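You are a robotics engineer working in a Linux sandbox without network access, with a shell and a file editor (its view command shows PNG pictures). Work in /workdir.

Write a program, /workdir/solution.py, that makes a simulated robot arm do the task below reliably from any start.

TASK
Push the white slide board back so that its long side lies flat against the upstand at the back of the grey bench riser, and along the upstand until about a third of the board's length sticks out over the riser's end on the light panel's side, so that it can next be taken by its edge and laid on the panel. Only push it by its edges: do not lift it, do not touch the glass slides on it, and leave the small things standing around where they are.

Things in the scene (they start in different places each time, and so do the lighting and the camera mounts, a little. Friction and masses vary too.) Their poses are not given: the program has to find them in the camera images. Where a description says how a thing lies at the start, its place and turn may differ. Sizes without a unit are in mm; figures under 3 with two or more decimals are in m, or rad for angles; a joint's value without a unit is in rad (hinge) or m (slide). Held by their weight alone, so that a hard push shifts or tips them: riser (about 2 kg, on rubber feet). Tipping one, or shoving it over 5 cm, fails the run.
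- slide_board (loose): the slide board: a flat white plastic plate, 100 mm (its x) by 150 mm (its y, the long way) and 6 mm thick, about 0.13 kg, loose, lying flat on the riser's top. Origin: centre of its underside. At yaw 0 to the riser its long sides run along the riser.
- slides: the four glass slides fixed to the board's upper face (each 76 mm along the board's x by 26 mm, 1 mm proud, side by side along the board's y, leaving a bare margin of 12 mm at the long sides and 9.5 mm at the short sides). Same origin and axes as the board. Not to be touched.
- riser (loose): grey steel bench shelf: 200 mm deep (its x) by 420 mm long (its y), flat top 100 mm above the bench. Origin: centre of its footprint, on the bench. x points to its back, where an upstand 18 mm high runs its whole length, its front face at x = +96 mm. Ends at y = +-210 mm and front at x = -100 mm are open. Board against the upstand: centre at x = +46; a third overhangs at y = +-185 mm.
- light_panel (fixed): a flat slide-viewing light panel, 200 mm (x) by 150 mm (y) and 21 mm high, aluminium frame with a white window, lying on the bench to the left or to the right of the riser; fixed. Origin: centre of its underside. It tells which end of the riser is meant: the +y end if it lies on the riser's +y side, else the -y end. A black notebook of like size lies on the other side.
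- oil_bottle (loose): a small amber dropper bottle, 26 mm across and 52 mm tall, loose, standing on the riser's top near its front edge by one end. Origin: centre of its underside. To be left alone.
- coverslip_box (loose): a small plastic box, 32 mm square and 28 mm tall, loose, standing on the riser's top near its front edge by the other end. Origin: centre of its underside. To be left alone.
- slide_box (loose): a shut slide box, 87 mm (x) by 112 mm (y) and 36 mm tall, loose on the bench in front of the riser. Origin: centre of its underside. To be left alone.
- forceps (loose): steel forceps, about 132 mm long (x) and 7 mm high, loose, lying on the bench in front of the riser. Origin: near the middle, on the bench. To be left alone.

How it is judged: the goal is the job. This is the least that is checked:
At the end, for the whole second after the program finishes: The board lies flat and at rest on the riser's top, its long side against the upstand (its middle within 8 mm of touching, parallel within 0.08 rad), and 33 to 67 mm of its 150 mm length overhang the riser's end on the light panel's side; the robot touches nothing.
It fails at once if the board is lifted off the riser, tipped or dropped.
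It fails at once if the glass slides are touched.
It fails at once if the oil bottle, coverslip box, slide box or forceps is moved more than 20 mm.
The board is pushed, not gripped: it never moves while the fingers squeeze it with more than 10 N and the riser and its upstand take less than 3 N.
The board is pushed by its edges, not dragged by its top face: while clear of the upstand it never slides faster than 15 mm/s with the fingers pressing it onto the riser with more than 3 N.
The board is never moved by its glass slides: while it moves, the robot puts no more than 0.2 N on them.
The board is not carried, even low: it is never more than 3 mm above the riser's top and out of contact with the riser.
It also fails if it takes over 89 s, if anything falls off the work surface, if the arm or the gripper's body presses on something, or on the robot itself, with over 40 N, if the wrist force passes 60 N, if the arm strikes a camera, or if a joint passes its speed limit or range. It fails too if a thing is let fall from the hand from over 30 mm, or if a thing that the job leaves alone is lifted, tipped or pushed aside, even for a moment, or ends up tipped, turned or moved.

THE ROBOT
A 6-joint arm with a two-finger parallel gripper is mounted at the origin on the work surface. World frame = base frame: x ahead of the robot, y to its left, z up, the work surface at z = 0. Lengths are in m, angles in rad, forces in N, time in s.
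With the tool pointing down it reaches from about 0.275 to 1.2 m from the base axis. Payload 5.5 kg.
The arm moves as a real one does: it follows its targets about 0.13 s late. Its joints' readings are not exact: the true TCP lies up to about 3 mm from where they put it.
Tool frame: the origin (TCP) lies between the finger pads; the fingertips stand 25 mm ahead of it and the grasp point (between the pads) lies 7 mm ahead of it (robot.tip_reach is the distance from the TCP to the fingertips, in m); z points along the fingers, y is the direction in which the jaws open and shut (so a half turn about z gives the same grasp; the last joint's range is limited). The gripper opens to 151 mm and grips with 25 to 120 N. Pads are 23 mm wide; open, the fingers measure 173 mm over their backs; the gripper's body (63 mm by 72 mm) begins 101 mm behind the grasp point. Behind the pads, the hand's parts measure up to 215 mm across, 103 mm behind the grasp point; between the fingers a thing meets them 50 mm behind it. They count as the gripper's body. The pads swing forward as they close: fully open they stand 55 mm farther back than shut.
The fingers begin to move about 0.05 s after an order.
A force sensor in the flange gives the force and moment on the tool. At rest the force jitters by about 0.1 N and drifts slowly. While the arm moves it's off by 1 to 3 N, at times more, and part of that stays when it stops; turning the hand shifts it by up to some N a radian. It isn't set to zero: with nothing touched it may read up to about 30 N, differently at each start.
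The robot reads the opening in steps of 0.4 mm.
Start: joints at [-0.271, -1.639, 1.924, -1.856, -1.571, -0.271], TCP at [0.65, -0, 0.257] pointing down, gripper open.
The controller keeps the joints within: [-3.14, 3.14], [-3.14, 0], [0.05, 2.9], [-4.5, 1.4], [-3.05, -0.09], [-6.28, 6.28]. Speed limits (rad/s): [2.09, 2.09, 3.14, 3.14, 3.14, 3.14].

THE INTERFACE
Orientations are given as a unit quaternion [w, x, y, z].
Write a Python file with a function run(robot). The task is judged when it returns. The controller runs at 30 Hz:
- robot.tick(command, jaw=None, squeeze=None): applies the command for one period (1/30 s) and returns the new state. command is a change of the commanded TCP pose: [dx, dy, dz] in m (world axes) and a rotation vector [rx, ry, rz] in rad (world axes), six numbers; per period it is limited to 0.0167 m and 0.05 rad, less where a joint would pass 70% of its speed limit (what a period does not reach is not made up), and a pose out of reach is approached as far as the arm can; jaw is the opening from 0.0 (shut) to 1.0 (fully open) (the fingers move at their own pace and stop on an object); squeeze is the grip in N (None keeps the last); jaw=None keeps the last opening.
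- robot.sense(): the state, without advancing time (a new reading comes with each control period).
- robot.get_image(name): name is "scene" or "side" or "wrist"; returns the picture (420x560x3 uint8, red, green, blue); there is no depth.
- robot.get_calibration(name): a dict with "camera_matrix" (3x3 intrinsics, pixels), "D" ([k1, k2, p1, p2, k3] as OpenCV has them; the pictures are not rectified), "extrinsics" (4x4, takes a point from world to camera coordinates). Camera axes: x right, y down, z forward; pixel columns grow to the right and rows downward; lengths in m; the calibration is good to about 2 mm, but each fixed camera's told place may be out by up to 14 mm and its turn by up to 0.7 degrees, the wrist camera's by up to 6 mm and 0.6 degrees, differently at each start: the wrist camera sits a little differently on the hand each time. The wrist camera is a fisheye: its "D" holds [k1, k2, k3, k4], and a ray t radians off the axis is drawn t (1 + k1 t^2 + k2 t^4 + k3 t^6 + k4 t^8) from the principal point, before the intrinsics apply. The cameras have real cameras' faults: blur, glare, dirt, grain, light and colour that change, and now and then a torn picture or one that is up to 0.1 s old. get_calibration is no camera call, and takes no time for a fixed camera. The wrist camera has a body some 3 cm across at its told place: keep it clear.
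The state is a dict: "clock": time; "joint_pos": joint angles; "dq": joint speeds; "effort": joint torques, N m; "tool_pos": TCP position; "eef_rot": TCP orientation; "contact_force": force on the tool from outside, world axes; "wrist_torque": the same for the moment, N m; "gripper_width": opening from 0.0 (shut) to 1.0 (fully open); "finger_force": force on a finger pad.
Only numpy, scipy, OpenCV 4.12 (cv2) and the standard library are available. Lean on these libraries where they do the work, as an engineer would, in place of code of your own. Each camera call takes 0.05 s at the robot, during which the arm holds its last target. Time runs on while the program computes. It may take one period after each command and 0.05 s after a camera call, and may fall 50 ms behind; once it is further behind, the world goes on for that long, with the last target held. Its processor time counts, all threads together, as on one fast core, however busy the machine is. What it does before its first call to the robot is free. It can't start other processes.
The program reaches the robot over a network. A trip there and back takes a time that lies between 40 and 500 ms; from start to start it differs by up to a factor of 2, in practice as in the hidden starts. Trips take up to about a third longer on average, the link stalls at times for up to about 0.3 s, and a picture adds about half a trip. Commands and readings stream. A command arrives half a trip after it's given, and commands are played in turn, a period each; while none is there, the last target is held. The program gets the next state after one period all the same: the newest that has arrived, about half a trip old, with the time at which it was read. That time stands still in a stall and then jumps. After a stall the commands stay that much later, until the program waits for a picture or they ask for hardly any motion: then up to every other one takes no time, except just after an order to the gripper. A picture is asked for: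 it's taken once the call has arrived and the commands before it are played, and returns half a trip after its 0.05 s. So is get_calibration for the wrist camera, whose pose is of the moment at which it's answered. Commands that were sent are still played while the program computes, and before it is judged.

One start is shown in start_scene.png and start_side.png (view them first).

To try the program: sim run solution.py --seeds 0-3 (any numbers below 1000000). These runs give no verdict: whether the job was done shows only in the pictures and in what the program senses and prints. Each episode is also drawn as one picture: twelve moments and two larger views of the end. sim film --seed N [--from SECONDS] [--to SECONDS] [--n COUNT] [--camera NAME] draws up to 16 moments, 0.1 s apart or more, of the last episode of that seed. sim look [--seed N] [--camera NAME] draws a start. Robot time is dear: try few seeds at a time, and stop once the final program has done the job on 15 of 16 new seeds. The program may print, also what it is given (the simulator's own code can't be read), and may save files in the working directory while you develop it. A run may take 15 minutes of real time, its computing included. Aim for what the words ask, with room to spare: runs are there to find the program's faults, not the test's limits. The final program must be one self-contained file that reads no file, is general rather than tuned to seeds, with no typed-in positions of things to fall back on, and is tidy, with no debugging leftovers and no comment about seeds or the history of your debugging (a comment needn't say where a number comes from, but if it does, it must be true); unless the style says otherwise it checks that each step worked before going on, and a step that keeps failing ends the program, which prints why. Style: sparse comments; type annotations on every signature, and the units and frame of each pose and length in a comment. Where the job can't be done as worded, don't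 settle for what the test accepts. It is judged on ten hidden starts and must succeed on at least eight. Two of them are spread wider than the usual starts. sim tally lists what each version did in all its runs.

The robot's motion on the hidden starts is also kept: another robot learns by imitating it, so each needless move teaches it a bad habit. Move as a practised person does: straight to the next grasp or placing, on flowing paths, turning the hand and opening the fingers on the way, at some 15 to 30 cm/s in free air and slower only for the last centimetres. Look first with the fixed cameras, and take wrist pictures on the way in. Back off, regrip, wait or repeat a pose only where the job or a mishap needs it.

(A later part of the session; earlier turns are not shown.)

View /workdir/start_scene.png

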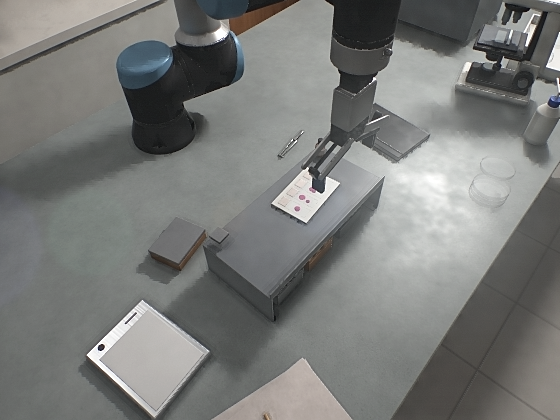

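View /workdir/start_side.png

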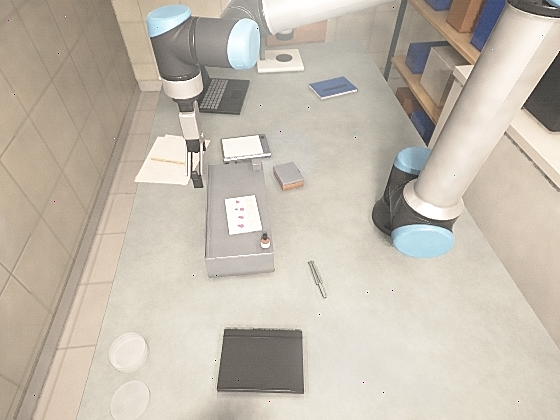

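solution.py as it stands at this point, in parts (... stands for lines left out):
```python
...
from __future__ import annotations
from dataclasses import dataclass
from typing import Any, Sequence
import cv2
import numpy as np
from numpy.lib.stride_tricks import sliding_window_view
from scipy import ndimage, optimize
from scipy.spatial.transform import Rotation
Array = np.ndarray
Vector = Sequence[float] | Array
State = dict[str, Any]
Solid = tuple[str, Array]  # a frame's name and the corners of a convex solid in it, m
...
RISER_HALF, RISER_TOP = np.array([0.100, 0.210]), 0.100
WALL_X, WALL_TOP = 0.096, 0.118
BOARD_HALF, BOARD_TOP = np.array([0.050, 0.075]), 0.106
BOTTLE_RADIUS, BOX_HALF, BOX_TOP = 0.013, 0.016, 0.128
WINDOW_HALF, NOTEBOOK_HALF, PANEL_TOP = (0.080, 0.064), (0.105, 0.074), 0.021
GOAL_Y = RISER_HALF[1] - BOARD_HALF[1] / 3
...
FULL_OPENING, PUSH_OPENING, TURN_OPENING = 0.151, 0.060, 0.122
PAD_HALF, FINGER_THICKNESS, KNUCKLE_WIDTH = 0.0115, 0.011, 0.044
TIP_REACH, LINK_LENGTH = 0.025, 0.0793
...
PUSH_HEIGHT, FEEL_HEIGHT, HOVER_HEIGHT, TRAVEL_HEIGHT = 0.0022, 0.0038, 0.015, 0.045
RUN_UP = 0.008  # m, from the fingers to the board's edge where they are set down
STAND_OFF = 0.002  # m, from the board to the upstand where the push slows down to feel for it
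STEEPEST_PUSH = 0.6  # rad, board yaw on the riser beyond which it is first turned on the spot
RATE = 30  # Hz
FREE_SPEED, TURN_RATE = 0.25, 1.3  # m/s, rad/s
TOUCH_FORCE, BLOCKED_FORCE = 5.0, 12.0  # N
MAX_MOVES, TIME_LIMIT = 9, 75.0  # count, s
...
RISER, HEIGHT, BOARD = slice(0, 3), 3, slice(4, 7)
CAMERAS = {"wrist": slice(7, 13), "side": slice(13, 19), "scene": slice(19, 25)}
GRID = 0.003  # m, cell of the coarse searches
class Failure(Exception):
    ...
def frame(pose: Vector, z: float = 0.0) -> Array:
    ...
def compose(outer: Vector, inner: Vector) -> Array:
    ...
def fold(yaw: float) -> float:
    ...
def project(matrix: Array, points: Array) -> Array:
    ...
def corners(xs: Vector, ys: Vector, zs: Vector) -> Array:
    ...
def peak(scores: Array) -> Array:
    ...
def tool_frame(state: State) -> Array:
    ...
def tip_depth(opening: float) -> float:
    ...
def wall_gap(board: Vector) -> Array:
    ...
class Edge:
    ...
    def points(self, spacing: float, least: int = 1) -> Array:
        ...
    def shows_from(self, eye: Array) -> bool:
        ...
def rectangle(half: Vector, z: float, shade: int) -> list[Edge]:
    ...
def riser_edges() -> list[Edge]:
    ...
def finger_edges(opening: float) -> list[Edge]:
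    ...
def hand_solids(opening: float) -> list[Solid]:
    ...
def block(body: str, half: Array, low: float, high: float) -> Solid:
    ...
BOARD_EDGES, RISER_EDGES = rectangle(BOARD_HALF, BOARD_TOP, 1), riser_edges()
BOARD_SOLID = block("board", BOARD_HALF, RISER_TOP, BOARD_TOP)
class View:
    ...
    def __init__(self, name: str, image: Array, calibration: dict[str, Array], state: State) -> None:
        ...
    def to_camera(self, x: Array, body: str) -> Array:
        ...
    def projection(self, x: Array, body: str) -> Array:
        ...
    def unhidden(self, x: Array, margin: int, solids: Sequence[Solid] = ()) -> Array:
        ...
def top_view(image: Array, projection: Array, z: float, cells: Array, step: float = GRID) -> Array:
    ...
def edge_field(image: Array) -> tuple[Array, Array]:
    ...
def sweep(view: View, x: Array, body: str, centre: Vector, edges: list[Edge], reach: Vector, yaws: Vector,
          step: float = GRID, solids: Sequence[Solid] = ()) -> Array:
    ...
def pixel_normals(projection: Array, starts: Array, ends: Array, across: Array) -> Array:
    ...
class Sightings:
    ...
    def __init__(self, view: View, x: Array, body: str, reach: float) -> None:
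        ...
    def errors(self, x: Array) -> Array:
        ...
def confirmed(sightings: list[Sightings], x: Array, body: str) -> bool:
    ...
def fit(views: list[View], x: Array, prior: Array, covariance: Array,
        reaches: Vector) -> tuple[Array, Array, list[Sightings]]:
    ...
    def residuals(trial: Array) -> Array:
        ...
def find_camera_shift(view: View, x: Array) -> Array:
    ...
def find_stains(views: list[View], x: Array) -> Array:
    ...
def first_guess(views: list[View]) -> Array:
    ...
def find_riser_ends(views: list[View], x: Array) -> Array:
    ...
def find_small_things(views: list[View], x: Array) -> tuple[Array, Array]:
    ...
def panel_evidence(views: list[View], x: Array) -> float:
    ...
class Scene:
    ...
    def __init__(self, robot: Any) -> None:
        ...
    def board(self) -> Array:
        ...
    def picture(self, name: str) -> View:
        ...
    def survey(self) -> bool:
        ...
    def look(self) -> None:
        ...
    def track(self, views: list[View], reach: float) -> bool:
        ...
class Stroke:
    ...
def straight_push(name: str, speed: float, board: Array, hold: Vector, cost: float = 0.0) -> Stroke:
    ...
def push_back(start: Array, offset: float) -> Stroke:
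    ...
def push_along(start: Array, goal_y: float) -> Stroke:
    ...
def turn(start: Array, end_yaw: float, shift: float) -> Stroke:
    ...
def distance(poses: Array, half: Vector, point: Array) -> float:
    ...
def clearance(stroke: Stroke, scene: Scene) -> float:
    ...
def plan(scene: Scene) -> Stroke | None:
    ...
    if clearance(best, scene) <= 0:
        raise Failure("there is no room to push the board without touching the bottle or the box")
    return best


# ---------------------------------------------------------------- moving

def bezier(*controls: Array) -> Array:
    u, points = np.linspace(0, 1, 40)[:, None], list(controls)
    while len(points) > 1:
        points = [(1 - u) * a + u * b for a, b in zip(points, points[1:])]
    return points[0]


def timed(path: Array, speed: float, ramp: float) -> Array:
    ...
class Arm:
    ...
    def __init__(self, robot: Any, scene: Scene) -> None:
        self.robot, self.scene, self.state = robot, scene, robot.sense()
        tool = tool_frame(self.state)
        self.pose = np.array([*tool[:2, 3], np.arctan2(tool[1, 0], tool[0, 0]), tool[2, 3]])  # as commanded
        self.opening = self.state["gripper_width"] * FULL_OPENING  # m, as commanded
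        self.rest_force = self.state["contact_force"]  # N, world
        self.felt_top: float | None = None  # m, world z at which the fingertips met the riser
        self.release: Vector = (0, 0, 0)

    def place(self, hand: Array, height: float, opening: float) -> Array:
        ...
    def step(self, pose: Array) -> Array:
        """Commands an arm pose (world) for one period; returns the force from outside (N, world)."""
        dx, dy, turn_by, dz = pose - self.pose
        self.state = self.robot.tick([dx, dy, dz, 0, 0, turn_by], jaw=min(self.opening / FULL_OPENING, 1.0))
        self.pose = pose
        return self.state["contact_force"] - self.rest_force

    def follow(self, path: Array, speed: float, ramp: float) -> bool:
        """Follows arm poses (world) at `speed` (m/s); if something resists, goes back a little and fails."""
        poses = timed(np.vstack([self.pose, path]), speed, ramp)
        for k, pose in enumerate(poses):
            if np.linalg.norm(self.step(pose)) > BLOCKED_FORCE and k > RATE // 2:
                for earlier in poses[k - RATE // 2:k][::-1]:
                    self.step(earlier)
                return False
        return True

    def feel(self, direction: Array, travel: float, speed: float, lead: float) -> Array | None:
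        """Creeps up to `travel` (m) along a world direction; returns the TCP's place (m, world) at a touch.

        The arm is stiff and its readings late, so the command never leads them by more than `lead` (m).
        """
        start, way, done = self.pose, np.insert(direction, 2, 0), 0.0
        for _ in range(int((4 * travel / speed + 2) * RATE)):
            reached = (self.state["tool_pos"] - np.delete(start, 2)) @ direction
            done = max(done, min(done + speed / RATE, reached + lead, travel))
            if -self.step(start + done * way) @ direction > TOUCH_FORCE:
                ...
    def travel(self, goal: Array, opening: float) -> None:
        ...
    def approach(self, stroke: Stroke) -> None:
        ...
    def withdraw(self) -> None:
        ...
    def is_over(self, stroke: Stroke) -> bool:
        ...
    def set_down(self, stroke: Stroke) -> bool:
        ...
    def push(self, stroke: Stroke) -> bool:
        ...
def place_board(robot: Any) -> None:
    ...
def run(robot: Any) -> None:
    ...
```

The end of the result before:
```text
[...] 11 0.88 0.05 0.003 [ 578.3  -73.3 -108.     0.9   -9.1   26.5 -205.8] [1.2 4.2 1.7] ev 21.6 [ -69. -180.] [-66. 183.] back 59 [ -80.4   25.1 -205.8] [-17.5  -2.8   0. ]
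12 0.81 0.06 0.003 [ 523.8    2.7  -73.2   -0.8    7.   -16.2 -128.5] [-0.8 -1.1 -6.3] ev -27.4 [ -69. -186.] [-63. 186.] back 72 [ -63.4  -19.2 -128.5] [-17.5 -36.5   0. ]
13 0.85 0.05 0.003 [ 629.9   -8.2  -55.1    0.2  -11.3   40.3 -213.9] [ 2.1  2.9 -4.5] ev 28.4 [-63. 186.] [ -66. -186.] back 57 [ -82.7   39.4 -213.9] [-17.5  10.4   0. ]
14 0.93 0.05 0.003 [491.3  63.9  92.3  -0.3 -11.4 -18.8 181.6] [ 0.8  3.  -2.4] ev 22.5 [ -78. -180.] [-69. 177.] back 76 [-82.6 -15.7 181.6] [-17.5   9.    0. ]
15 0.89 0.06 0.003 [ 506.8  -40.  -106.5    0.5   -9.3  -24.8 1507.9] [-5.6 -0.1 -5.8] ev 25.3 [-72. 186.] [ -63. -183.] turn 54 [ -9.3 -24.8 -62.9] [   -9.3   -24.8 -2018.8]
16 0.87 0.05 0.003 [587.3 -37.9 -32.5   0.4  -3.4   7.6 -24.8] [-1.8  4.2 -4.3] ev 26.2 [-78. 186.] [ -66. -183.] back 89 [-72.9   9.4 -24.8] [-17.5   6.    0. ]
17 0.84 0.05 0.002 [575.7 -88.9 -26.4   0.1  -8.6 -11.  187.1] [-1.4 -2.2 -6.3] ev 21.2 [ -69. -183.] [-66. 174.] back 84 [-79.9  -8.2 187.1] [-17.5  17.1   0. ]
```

```bash
cd /workdir; python3 - <<'E'
s=open('solution.py').read()
a=s.index("    def follow(");b=s.index("    def feel(")
s=s[:a]+'''    def follow(self, path: Array, speed: float, ramp: float) -> bool:
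        """Follows arm poses (world) at `speed` (m/s); if something resists, goes back a little and fails."""
        poses = timed(np.vstack([self.pose, path]), speed, ramp)
        for k, pose in enumerate(poses):
            force = self.step(pose)
            off = (poses[:k + 1] - arm_pose(self.state)) * (1, 1, 0.06, 1)
            reached = int(np.linalg.norm(off, axis=1).argmin())
            # Readings from before the move began may still carry the force of the last touch.
            if reached > 3 and np.linalg.norm(force) > BLOCKED_FORCE:
                for earlier in poses[max(reached - 4, 0):k][::-1]:
                    self.step(earlier)
                return False
        return True

'''+s[b:]
s=s.replace('''        tool = tool_frame(self.state)
        self.pose = np.array([*tool[:2, 3], np.arctan2(tool[1, 0], tool[0, 0]), tool[2, 3]])  # as commanded
''','''        self.pose = arm_pose(self.state)  # as commanded
''')
s=s.replace('''def bezier(''','''def arm_pose(state: State) -> Array:
    """The TCP's (x, y, yaw, z) in the world (m, rad), as read."""
    tool = tool_frame(state)
    return np.array([*tool[:2, 3], np.arctan2(tool[1, 0], tool[0, 0]), tool[2, 3]])


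def bezier(''')
open('solution.py','w').write(s)
E
cat > tail.py <<'E'

import pickle as _pk
np.set_printoptions(precision=1,suppress=True,linewidth=200)
class _Rec:
    def __init__(s,r): s.r=r; s.log=[]; s.pics=[]; s.cal={}; s.ev=[]
    def sense(s): return s.r.sense()
    def tick(s,c,jaw=None):
        st=s.r.tick(c,jaw=jaw); s.log.append([st['clock'],*c[:3],c[5],*arm_pose(st),*st['contact_force'],st['gripper_width'],st['finger_force']]); return st
    def get_image(s,n):
        im=s.r.get_image(n); s.pics.append((n,im,s.r.sense())); return im
    def get_calibration(s,n):
        s.cal[n]=s.r.get_calibration(n); return s.cal[n]
def _wrap(cls,name,after):
    f=getattr(cls,name)
    def g(self,*a):
        i=len(_R.log); r=f(self,*a); after(self,a,r,i); return r
    setattr(cls,name,g)
def _t(): return '%5.2f'%_R.sense()['clock']
def _sc(self,a,r,i):
    print(_t(),'seen',r,self.x[:7]*1e3,'side',self.side); _R.ev.append((len(_R.pics),self.x.copy()))
_wrap(Scene,'survey',_sc); _wrap(Scene,'track',_sc)
def _fm(self,i):
    L=np.array(_R.log[i:]); F=L[:,9:12]-self.rest_force; return 'F',F[np.linalg.norm(F,axis=1).argmax()],'ff %.1f'%L[:,13].max()
def _feel(self,a,r,i):
    if r is None: print(_t(),'feel none',*_fm(self,i))
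    elif a[0][2]: print(_t(),'TOP %.2f vision %.2f'%((r[2]-tip_depth(self.opening)-.1)*1e3,self.scene.x[3]*1e3))
    else: print(_t(),'WALL %.2f'%(1e3*((r[:2]-self.scene.x[:2])@a[0][:2]+PAD_HALF+.1-WALL_X)))
_wrap(Arm,'feel',_feel)
_wrap(Arm,'follow',lambda self,a,r,i: print(_t(),'follow',r,*_fm(self,i+(15 if a[2]>.4 else 0))))
_wrap(Arm,'travel',lambda self,a,r,i: print(_t(),'travel',*_fm(self,i)))
_run=run
def run(robot):
    global _R
    _R=_Rec(robot)
    try: _run(_R)
    finally: _pk.dump((np.array(_R.log),_R.pics,_R.cal,_R.ev),open('data/r%06d.pkl'%int(abs(_R.cal['scene']['extrinsics'][0,3])*1e6),'wb')); print('r%06d'%int(abs(_R.cal['scene']['extrinsics'][0,3])*1e6))
E
(cat solution.py; echo "FEEL_HEIGHT=0.006"; cat tail.py) > dev.py; sim run dev.py --seeds 2-4
```

```text
seed 2: ran (19.8 s, 1.03 s of it while the program computed)
  peaks (forces smoothed over 0.04 s; joint_speed as a share of its limit): {'wrist_N': 22.47, 'joint_speed': 0.43}
  printed:
     2.48 seen True [ 546.9    2.6  -94.3    0.4   -2.7   27.1 -177.8] side -1
     4.15 travel F [ 2.6 -0.9  1.2] ff 0.0
     4.68 seen True [ 547.6    3.2  -93.4   -0.3   -3.1   27.1 -179.7] side -1
     5.16 follow True F [-0.4  0.1  0.7] ff 0.0
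     8.49 TOP 1.68 vision -0.28
     9.95 follow True F [-2.  -0.8 -1. ] ff 0.3
    11.35 WALL -0.27
    13.47 travel F [-11.5   0.7   7.4] ff 5.3
    14.04 seen True [548.4   2.4 -95.2  -1.3  46.4  17.3   1.4] side -1
    14.60 follow True F [-0.4  0.3  1.2] ff 0.0
    16.84 follow True F [-2.2  0.8  1.8] ff 1.7
    17.81 travel F [-1.  -0.3 -2.5] ff 0.3
    18.36 seen True [ 547.9    2.2  -96.4   -1.4   46.4 -184.     0.8] side -1
    Done: the board lies against the upstand and overhangs by 49 mm.
    r336874
seed 3: ran (18.84 s, 1.02 s of it while the program computed)
  peaks (forces smoothed over 0.04 s; joint_speed as a share of its limit): {'wrist_N': 19.12, 'joint_speed': 0.42}
  printed:
     2.16 seen True [485.5  31.1  24.5  -0.3 -13.4  41.7 290.7] side 1
     4.12 travel F [ 2.3 -1.8  0. ] ff 0.0
     4.58 seen True [486.   32.1  24.6  -0.8 -13.5  41.2 292.1] side 1
     5.04 follow True F [-0.3 -0.5  0.3] ff 0.0
     8.03 TOP 1.52 vision -0.81
     9.76 follow True F [ 1.  -1.3 -0.4] ff 0.7
    11.25 WALL 0.46
    13.38 travel F [-11.3  -1.8   8.5] ff 5.9
    13.84 seen True [485.6  32.2  25.2  -1.1  46.9  58.4  -1.4] side 1
    14.40 follow True F [-0.  -1.   0.2] ff 0.0
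    15.99 follow True F [-1.2 -4.6 -0.7] ff 1.6
    16.96 travel F [-0.6 -0.7 -1.9] ff 0.2
    17.43 seen True [486.2  30.8  24.3  -1.2  46.8 186.6  -0.9] side 1
    Done: the board lies against the upstand and overhangs by 52 mm.
    r312223
seed 4: ran (23.31 s, 1.2 s of it while the program computed)
  peaks (forces smoothed over 0.04 s; joint_speed as a share of its limit): {'wrist_N': 19.18, 'joint_speed': 0.43}
  printed:
     2.27 seen True [ 574.4   43.   -95.9   -0.7   -0.6  -24.  1358.1] side -1
     3.73 travel F [1.6 1.1 2.2] ff 0.0
     4.34 seen True [ 575.1   43.3  -95.4   -0.3   -0.8  -23.9 1358.9] side -1
     4.80 follow True F [-0.1 -0.9  0.6] ff 0.0
     7.44 TOP 2.04 vision -0.31
     9.41 follow True F [3.9 6.9 0.1] ff 0.1
    11.81 travel F [5.7 6.6 0.1] ff 0.1
    12.20 seen True [575.   42.9 -95.3  -0.8  -1.7 -23.3   5.4] side -1
    12.78 follow True F [-0.2 -0.9  0.6] ff 0.0
    14.06 follow True F [-2.2 -0.5 -0.1] ff 0.4
    15.46 WALL 0.20
    17.56 travel F [-12.3   0.1   8.9] ff 5.9
    17.96 seen True [575.9  42.4 -92.7  -1.4  46.7 -22.   -2.7] side -1
    18.57 follow True F [-1.1 -0.5  0. ] ff 0.0
    20.48 follow True F [-0.7  2.  -0.1] ff 0.5
    21.43 travel F [-1.3  0.3 -2.4] ff 0.2
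    21.90 seen True [ 575.1   43.1  -94.9   -1.6   46.8 -185.1    3.9] side -1
    Done: the board lies against the upstand and overhangs by 50 mm.
    r273482
seed 2 drawn, picture: /workdir/pics/film_22_2.png
seed 3 drawn, picture: /workdir/pics/film_22_3.png
seed 4 drawn, picture: /workdir/pics/film_22_4.png
3 run
```

View /workdir/pics/film_22_4.png

```bash
cd /workdir; cat > lg.py <<'E'
import pickle,sys,numpy as np
np.set_printoptions(precision=2,suppress=True,linewidth=200)
L,pics,cal,ev=pickle.load(open(f'data/{sys.argv[1]}.pkl','rb'))
c=np.cumsum(L[:,1:5],0)+[.65,0,.257,0]; f0=L[0,9:12]
for r,cc in list(zip(L,c))[::int(sys.argv[4])]:
    if float(sys.argv[2])<r[0]<float(sys.argv[3]): print('%.2f'%r[0],cc*1e3,r[[5,6,8,7]]*1e3,r[9:12]-f0,r[12:])
E
python3 lg.py r273482 4.3 12.5 3; python3 lg.py r273482 13.6 16.4 2
```

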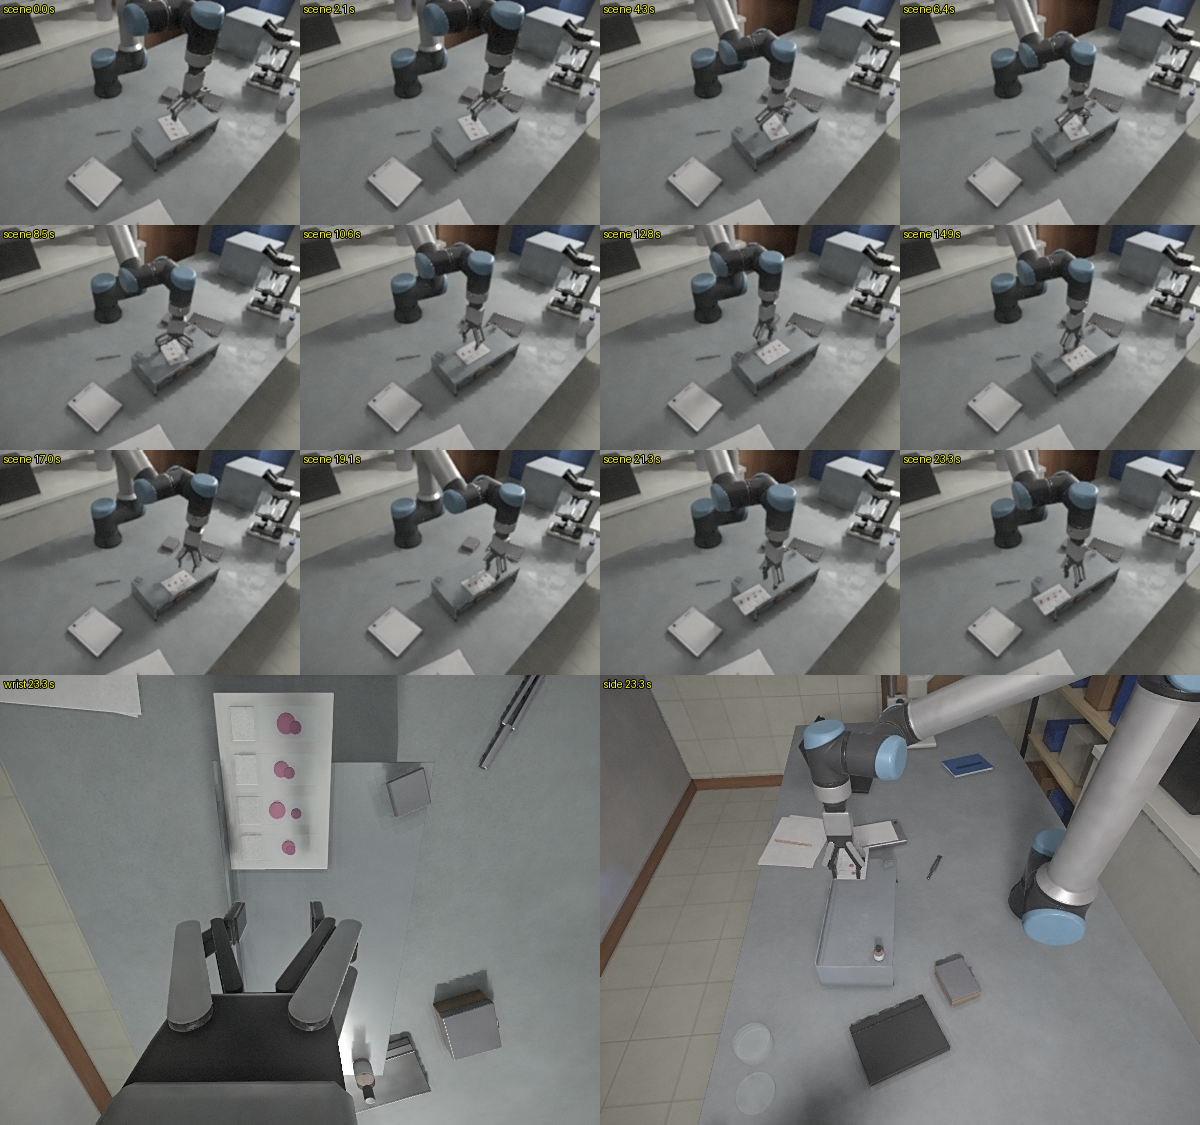

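```text
4.40 [ 571.56   19.22  111.28 -308.32] [ 571.46   19.13  111.37 -308.55] [-0.01  2.31  0.71] [0.81 0.  ]
4.51 [ 571.88   19.45  109.48 -307.65] [ 571.47   19.13  111.37 -308.55] [0.2  2.36 0.3 ] [0.81 0.  ]
4.59 [ 572.03   19.57  105.57 -307.32] [ 571.47   19.13  111.37 -308.55] [0.09 2.43 0.3 ] [0.81 0.  ]
4.71 [ 572.06   19.59  102.86 -307.27] [ 571.53   19.22  111.31 -308.34] [0.1  2.36 0.59] [0.81 0.  ]
4.80 [ 572.06   19.59  102.36 -307.27] [ 571.8    19.32  110.54 -307.95] [0.04 1.47 0.99] [0.81 0.  ]
4.90 [ 572.06   19.59  102.36 -307.27] [ 572.04   19.45  107.93 -307.54] [0.92 2.07 0.13] [0.81 0.  ]
5.01 [ 572.06   19.59  102.36 -307.27] [ 572.01   19.56  104.51 -307.35] [-0.07  2.66 -0.53] [0.81 0.  ]
5.11 [ 572.06   19.59  102.36 -307.27] [ 571.98   19.59  102.89 -307.31] [-0.38  2.51 -0.41] [0.81 0.  ]
5.21 [ 572.06   19.59  102.06 -307.27] [ 572.03   19.59  102.47 -307.28] [ 0.22  2.49 -0.01] [0.81 0.  ]
5.30 [ 572.06   19.59  101.76 -307.27] [ 572.06   19.58  102.39 -307.28] [0.17 2.29 0.03] [0.81 0.  ]
5.41 [ 572.06   19.59  101.56 -307.27] [ 572.07   19.58  102.36 -307.26] [0.24 2.28 0.29] [0.81 0.  ]
5.51 [ 572.06   19.59  101.49 -307.27] [ 572.08   19.58  102.2  -307.27] [0.22 2.25 0.48] [0.81 0.  ]
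5.61 [ 572.06   19.59  101.25 -307.27] [ 572.07   19.58  101.94 -307.27] [0.2  2.32 0.12] [0.81 0.  ]
5.71 [ 572.06   19.59  100.97 -307.27] [ 572.07   19.58  101.69 -307.28] [0.21 2.3  0.17] [0.81 0.  ]
5.81 [ 572.06   19.59  100.78 -307.27] [ 572.07   19.58  101.55 -307.27] [0.3  2.34 0.06] [0.81 0.  ]
5.91 [ 572.06   19.59  100.63 -307.27] [ 572.07   19.58  101.37 -307.26] [-0.12  2.27  0.1 ] [0.81 0.  ]
6.00 [ 572.06   19.59  100.42 -307.27] [ 572.07   19.58  101.15 -307.27] [ 0.18  2.24 -0.14] [0.81 0.  ]
6.10 [ 572.06   19.59  100.16 -307.27] [ 572.07   19.58  100.92 -307.28] [ 0.11  2.53 -0.24] [0.81 0.  ]
6.21 [ 572.06   19.59  100.   -307.27] [ 572.07   19.58  100.74 -307.27] [ 0.4   2.25 -0.24] [0.81 0.  ]
6.30 [ 572.06   19.59   99.82 -307.27] [ 572.07   19.58  100.56 -307.28] [0.19 2.   0.22] [0.81 0.  ]
6.40 [ 572.06   19.59   99.58 -307.27] [ 572.07   19.58  100.34 -307.27] [0.17 1.42 0.64] [0.81 0.  ]
6.51 [ 572.06   19.59   99.37 -307.27] [ 572.07   19.58  100.11 -307.27] [0.3  1.66 0.26] [0.81 0.  ]
6.61 [ 572.06   19.59   99.17 -307.27] [ 572.07   19.58   99.93 -307.26] [-0.08  1.71  0.77] [0.81 0.  ]
6.71 [ 572.06   19.59   98.99 -307.27] [ 572.07   19.58   99.73 -307.27] [-0.03  1.36  0.63] [0.81 0.  ]
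6.80 [ 572.06   19.59   98.81 -307.27] [ 572.07   19.58   99.53 -307.28] [0.35 1.79 0.64] [0.81 0.  ]
6.91 [ 572.06   19.59   98.56 -307.27] [ 572.07   19.58   99.3  -307.27] [0.4  1.76 0.33] [0.81 0.  ]
7.01 [ 572.06   19.59   98.37 -307.27] [ 572.07   19.58   99.11 -307.26] [0.65 1.54 0.4 ] [0.81 0.  ]
7.11 [ 572.06   19.59   98.17 -307.27] [ 572.08   19.58   98.93 -307.27] [0.22 1.27 0.53] [0.81 0.  ]
7.21 [ 572.06   19.59   97.97 -307.27] [ 572.07   19.58   98.7  -307.27] [0.61 1.29 0.5 ] [0.81 0.  ]
7.31 [ 572.06   19.59   97.74 -307.27] [ 572.07   19.58   98.5  -307.27] [0.93 1.49 0.88] [0.81 0.14]
7.41 [ 572.06   19.59   97.62 -307.27] [ 572.12   19.57   98.41 -307.25] [-2.26  2.07  5.82] [0.81 2.72]
7.51 [ 572.06   19.59  100.14 -307.27] [ 572.15   19.57   98.35 -307.23] [-4.92  2.86 10.11] [0.81 5.06]
7.60 [ 572.06   19.59  100.6  -308.47] [ 572.18   19.56   98.3  -307.22] [-7.78  3.07 15.12] [0.81 7.44]
7.71 [ 572.06   19.59  100.6  -325.52] [ 572.16   19.56   98.37 -307.21] [-4.7   2.46  8.96] [0.81 4.2 ]
7.81 [ 572.06   19.59  100.6  -382.2 ] [ 572.07   19.58   99.32 -307.26] [ 1.06  1.83 -0.39] [0.81 0.  ]
7.90 [ 572.06   19.59  100.6  -483.24] [ 572.12   19.57  100.24 -307.88] [ 1.2   2.55 -0.13] [0.81 0.  ]
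8.01 [ 572.06   19.59  100.6  -608.47] [ 572.1    19.57  100.55 -317.96] [0.6  2.67 0.  ] [0.81 0.  ]
8.11 [ 572.06   19.59  100.6  -737.56] [ 572.08   19.57  100.6  -355.22] [-0.31  2.05 -0.24] [0.81 0.  ]
8.21 [ 572.06   19.59  100.6  -866.65] [ 572.07   19.58  100.61 -431.78] [ 0.62  2.67 -0.06] [0.81 0.  ]
8.31 [ 572.06   19.59  100.6  -995.73] [ 572.07   19.58  100.61 -540.31] [0.25 3.32 0.45] [0.81 0.  ]
8.41 [  571.7     19.62   100.6  -1124.53] [ 572.07   19.58  100.61 -663.56] [-0.9   3.99 -0.16] [0.81 0.  ]
8.51 [  571.69    19.62   100.6  -1253.61] [ 572.08   19.57  100.62 -791.15] [-0.39  5.03 -0.61] [0.81 0.01]
8.61 [  571.69    19.62   100.6  -1382.7 ] [ 572.07   19.57  100.61 -919.86] [ 0.21  4.61 -0.41] [0.81 0.1 ]
8.70 [  571.69    19.62   100.6  -1511.78] [  571.92    19.57   100.61 -1037.98] [ 0.46  5.84 -0.05] [0.81 0.12]
8.81 [  571.69    19.62   100.6  -1640.87] [  571.75    19.6    100.61 -1177.68] [0.95 5.88 0.05] [0.81 0.13]
8.91 [  571.69    19.62   100.6  -1769.95] [  571.72    19.61   100.61 -1306.72] [1.43 7.26 0.46] [0.81 0.13]
9.00 [  571.69    19.62   100.6  -1897.84] [  571.71    19.61   100.61 -1425.03] [ 2.13  7.39 -0.54] [0.81 0.13]
9.10 [  571.69    19.62   100.6  -2009.87] [  571.71    19.61   100.62 -1554.12] [2.68 7.9  1.16] [0.81 0.13]
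9.20 [  571.69    19.62   100.6  -2082.28] [  571.71    19.61   100.61 -1683.2 ] [2.44 8.66 0.69] [0.81 0.13]
9.31 [  571.69    19.62   100.6  -2110.33] [  571.71    19.61   100.61 -1822.25] [3.4  8.49 0.6 ] [0.81 0.13]
9.41 [  571.69    19.62   100.6  -2114.18] [  571.71    19.61   100.61 -1941.43] [4.   9.28 0.46] [0.81 0.13]
9.51 [  571.69    19.62   100.6  -2110.32] [  571.71    19.61   100.62 -2033.26] [4.46 8.63 0.34] [0.81 0.13]
9.61 [  571.69    19.62   100.6  -2082.17] [  571.7     19.61   100.6  -2085.8 ] [ 5.19  8.12 -0.18] [0.81 0.13]
9.71 [  571.67    19.62   101.49 -2013.51] [  571.71    19.61   100.61 -2106.31] [5.42 8.38 0.1 ] [0.81 0.13]
9.80 [  569.57    19.82   119.03 -1955.48] [  571.71    19.61   100.61 -2110.01] [ 5.28  8.57 -0.18] [0.81 0.12]
9.90 [  565.54    20.21   130.27 -1843.63] [  571.71    19.62   100.61 -2096.85] [ 4.24  8.42 -0.03] [0.81 0.  ]
10.01 [  561.16    20.63   137.59 -1722.03] [  571.43    19.66   101.43 -2049.26] [ 4.32  8.55 -2.38] [0.81 0.  ]
10.09 [  556.67    21.06   142.89 -1597.67] [  570.46    19.77   108.81 -2003.43] [ 4.19  8.16 -1.33] [0.81 0.  ]
10.21 [  552.14    21.49   146.86 -1472.02] [  567.76    19.95   123.45 -1902.01] [4.91 9.27 0.77] [0.81 0.  ]
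10.31 [  547.59    21.93   149.89 -1345.67] [  563.87    20.32   132.88 -1790.28] [ 3.94  8.05 -0.42] [0.73 0.  ]
10.40 [  543.01    22.37   152.17 -1218.91] [  559.83    20.72   139.06 -1679.87] [2.36 8.95 0.15] [0.63 0.  ]
10.51 [  538.44    22.8    153.83 -1091.9 ] [  554.92    21.2    144.38 -1545.49] [ 1.61  7.75 -1.32] [0.52 0.  ]
10.60 [ 533.85   23.24  154.87 -964.71] [  550.73    21.61   147.76 -1430.33] [ 1.63  7.17 -0.68] [0.42 0.  ]
10.71 [ 529.26   23.68  155.39 -837.45] [  545.77    22.08   150.76 -1293.42] [ 1.29  6.77 -0.36] [0.4 0. ]
10.81 [ 524.67   24.12  155.36 -710.15] [  541.19    22.52   152.8  -1166.6 ] [1.12 5.73 0.06] [0.4 0. ]
10.91 [ 520.08   24.56  154.73 -582.89] [  536.6     22.96   154.21 -1039.55] [0.28 5.6  0.19] [0.4 0. ]
11.01 [ 515.5    25.    153.39 -455.79] [ 532.01   23.4   155.05 -912.33] [0.04 5.47 0.49] [0.4 0. ]
11.11 [ 510.94   25.44  151.08 -329.25] [ 527.42   23.84  155.34 -785.09] [-0.15  4.22 -0.16] [0.4 0. ]
11.21 [ 506.72   25.84  147.48 -212.3 ] [ 522.83   24.28  155.06 -657.82] [-0.42  3.55  0.43] [0.4 0. ]
11.30 [ 503.74   26.12  142.66 -129.71] [ 518.63   24.68  154.23 -541.23] [-0.43  3.19  0.12] [0.4 0. ]
11.41 [502.61  26.23 137.82 -98.21] [ 513.69   25.15  152.36 -403.92] [-0.03  2.9  -0.53] [0.4 0. ]
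11.51 [502.51  26.24 136.17 -95.48] [ 509.33   25.57  149.48 -282.71] [0.88 2.25 0.03] [0.4 0. ]
11.61 [502.51  26.24 136.14 -95.42] [ 505.74   25.92  145.37 -183.77] [0.06 1.73 0.43] [0.4 0. ]
11.69 [502.51  26.24 136.14 -95.42] [ 503.82   26.12  141.39 -132.04] [0.39 0.94 0.07] [0.4 0. ]
11.81 [502.51  26.24 136.14 -95.42] [ 502.66   26.25  137.43 -103.66] [1.01 1.02 0.39] [0.4 0. ]
12.35 [502.28  26.21 135.69 -93.55] [502.52  26.24 136.15 -95.42] [0.98 1.15 0.18] [0.4 0. ]
12.46 [502.01  26.18 132.84 -91.23] [502.52  26.24 136.15 -95.42] [1.06 0.87 0.26] [0.4 0. ]
13.62 [541.98  22.85 123.34 -93.7 ] [518.08  24.78 123.35 -90.9 ] [-0.24  1.8  -0.11] [0.4  0.17]
13.69 [546.26  22.51 123.34 -94.21] [522.46  24.41 123.36 -91.4 ] [0.07 1.54 0.22] [0.4  0.18]
13.76 [549.97  22.21 123.34 -94.65] [526.9   24.05 123.37 -91.93] [-0.6   0.36  0.04] [0.4  0.19]
13.82 [552.75  21.98 123.34 -94.98] [531.36  23.69 123.37 -92.45] [0.38 0.56 0.46] [0.4  0.21]
13.89 [554.43  21.85 123.34 -95.18] [535.82  23.33 123.38 -92.97] [0.22 1.22 0.48] [0.4  0.21]
13.95 [555.18  21.79 123.34 -95.27] [539.69  23.02 123.37 -93.43] [-0.22  0.93  0.36] [0.4 0.2]
14.01 [555.37  21.77 123.34 -95.29] [543.45  22.71 123.38 -93.87] [0.18 1.52 1.54] [0.4 0.2]
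14.09 [555.38  21.77 123.34 -95.29] [548.25  22.32 123.37 -94.45] [0.82 1.16 0.58] [0.4  0.19]
14.16 [555.38  21.77 123.34 -95.29] [551.26  22.07 123.44 -94.81] [0.76 1.17 0.33] [0.4  0.18]
14.22 [555.38  21.77 123.34 -95.29] [553.3   21.91 123.38 -95.04] [0.71 1.39 0.14] [0.4  0.18]
14.28 [555.38  21.77 123.34 -95.29] [554.36  21.83 123.35 -95.17] [0.23 0.95 0.11] [0.4  0.19]
14.36 [555.71  21.74 123.34 -95.29] [555.03  21.78 123.34 -95.24] [-0.14  1.03  0.45] [0.4 0.2]
14.43 [556.04  21.71 123.34 -95.29] [555.25  21.77 123.34 -95.27] [-0.05  1.04  0.58] [0.4 0.2]
14.49 [556.37  21.68 123.34 -95.29] [555.33  21.77 123.34 -95.29] [-0.45  1.34  0.29] [0.4 0.2]
14.55 [556.53  21.66 123.34 -95.29] [555.36  21.77 123.34 -95.29] [0.02 1.54 0.34] [0.4 0.2]
14.62 [556.55  21.66 123.34 -95.29] [555.44  21.76 123.34 -95.28] [-0.08  1.33  0.55] [0.4  0.21]
14.69 [556.66  21.65 123.34 -95.29] [555.65  21.74 123.34 -95.28] [-0.07  1.38  0.24] [0.4 0.2]
14.76 [556.97  21.62 123.34 -95.29] [555.94  21.71 123.34 -95.29] [0.12 0.89 0.63] [0.4 0.2]
14.82 [557.26  21.59 123.34 -95.29] [556.22  21.69 123.34 -95.29] [0.36 0.9  0.57] [0.4  0.19]
14.89 [557.49  21.57 123.34 -95.29] [556.41  21.66 123.35 -95.29] [0.08 0.91 0.14] [0.4 0.2]
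14.96 [557.63  21.56 123.34 -95.29] [556.52  21.66 123.34 -95.3 ] [-0.02  0.7   0.53] [0.4 0.2]
15.02 [557.74  21.55 123.34 -95.29] [556.64  21.65 123.34 -95.28] [-0.12  0.55  0.35] [0.4  0.21]
15.07 [557.95  21.53 123.34 -95.29] [556.83  21.63 123.35 -95.29] [0.04 0.6  0.41] [0.4 0.2]
15.16 [558.17  21.51 123.34 -95.29] [557.15  21.6  123.35 -95.29] [ 0.08  0.49 -0.13] [0.4 0.2]
15.22 [558.45  21.48 123.34 -95.29] [557.35  21.58 123.35 -95.28] [-0.47  0.71  0.39] [0.4  0.43]
15.29 [558.59  21.47 123.34 -95.29] [557.45  21.56 123.29 -95.28] [-1.77  0.66  1.23] [0.4  1.12]
15.36 [558.66  21.46 123.34 -95.29] [557.52  21.55 123.27 -95.27] [-3.02  0.56  2.21] [0.4  1.76]
15.42 [558.74  21.45 123.34 -95.29] [557.59  21.55 123.24 -95.27] [-4.42  0.71  3.82] [0.4  2.44]
15.48 [556.31  21.68 123.34 -95.29] [557.69  21.54 123.2  -95.27] [-6.84  0.78  5.13] [0.4  3.51]
15.56 [555.62  21.75 123.34 -95.29] [557.8   21.53 123.16 -95.26] [-8.76  0.79  6.92] [0.4  4.71]
15.62 [552.85  22.01 123.34 -95.29] [557.84  21.53 123.12 -95.25] [-10.05   1.05   8.05] [0.4  5.34]
15.69 [ 552.78   22.59  128.69 -104.63] [557.89  21.53 123.11 -95.24] [-11.28   1.45   9.29] [0.4  5.87]
15.75 [ 554.43   24.73  135.29 -142.65] [557.52  21.48 123.2  -95.31] [-3.12  1.01  3.78] [0.4  1.75]
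15.82 [ 557.12   28.2   140.7  -204.47] [556.85  21.61 123.35 -95.31] [0.28 0.64 0.36] [0.4 0. ]
15.89 [ 560.35   32.4   144.96 -279.  ] [555.67  21.72 123.38 -95.32] [1.2  0.25 0.16] [0.4 0. ]
15.95 [ 563.79   36.85  148.23 -358.04] [554.06  21.98 124.   -96.47] [ 0.18  0.49 -1.88] [0.4 0. ]
16.02 [ 567.26   41.35  150.72 -437.95] [ 553.29   22.86  127.82 -108.89] [-0.51 -0.03 -1.28] [0.4 0. ]
16.08 [ 570.75   45.86  152.67 -518.22] [ 554.2    24.3   132.42 -135.6 ] [-0.55  0.17 -0.49] [0.4 0. ]
16.15 [ 574.24   50.39  154.19 -598.71] [ 556.34   27.01  137.77 -185.  ] [-0.98  0.53  1.17] [0.4 0. ]
16.23 [ 577.75   54.93  155.38 -679.34] [ 559.56   31.1   142.97 -258.12] [-0.63  1.95  0.46] [0.4 0. ]
16.29 [ 581.25   59.48  156.23 -760.07] [ 562.78   35.25  146.63 -331.75] [-1.17  1.17  0.01] [0.4 0. ]
16.36 [ 584.76   64.02  156.83 -840.85] [ 566.14   39.62  149.49 -409.16] [-0.73  2.29 -0.21] [0.4 0. ]
```

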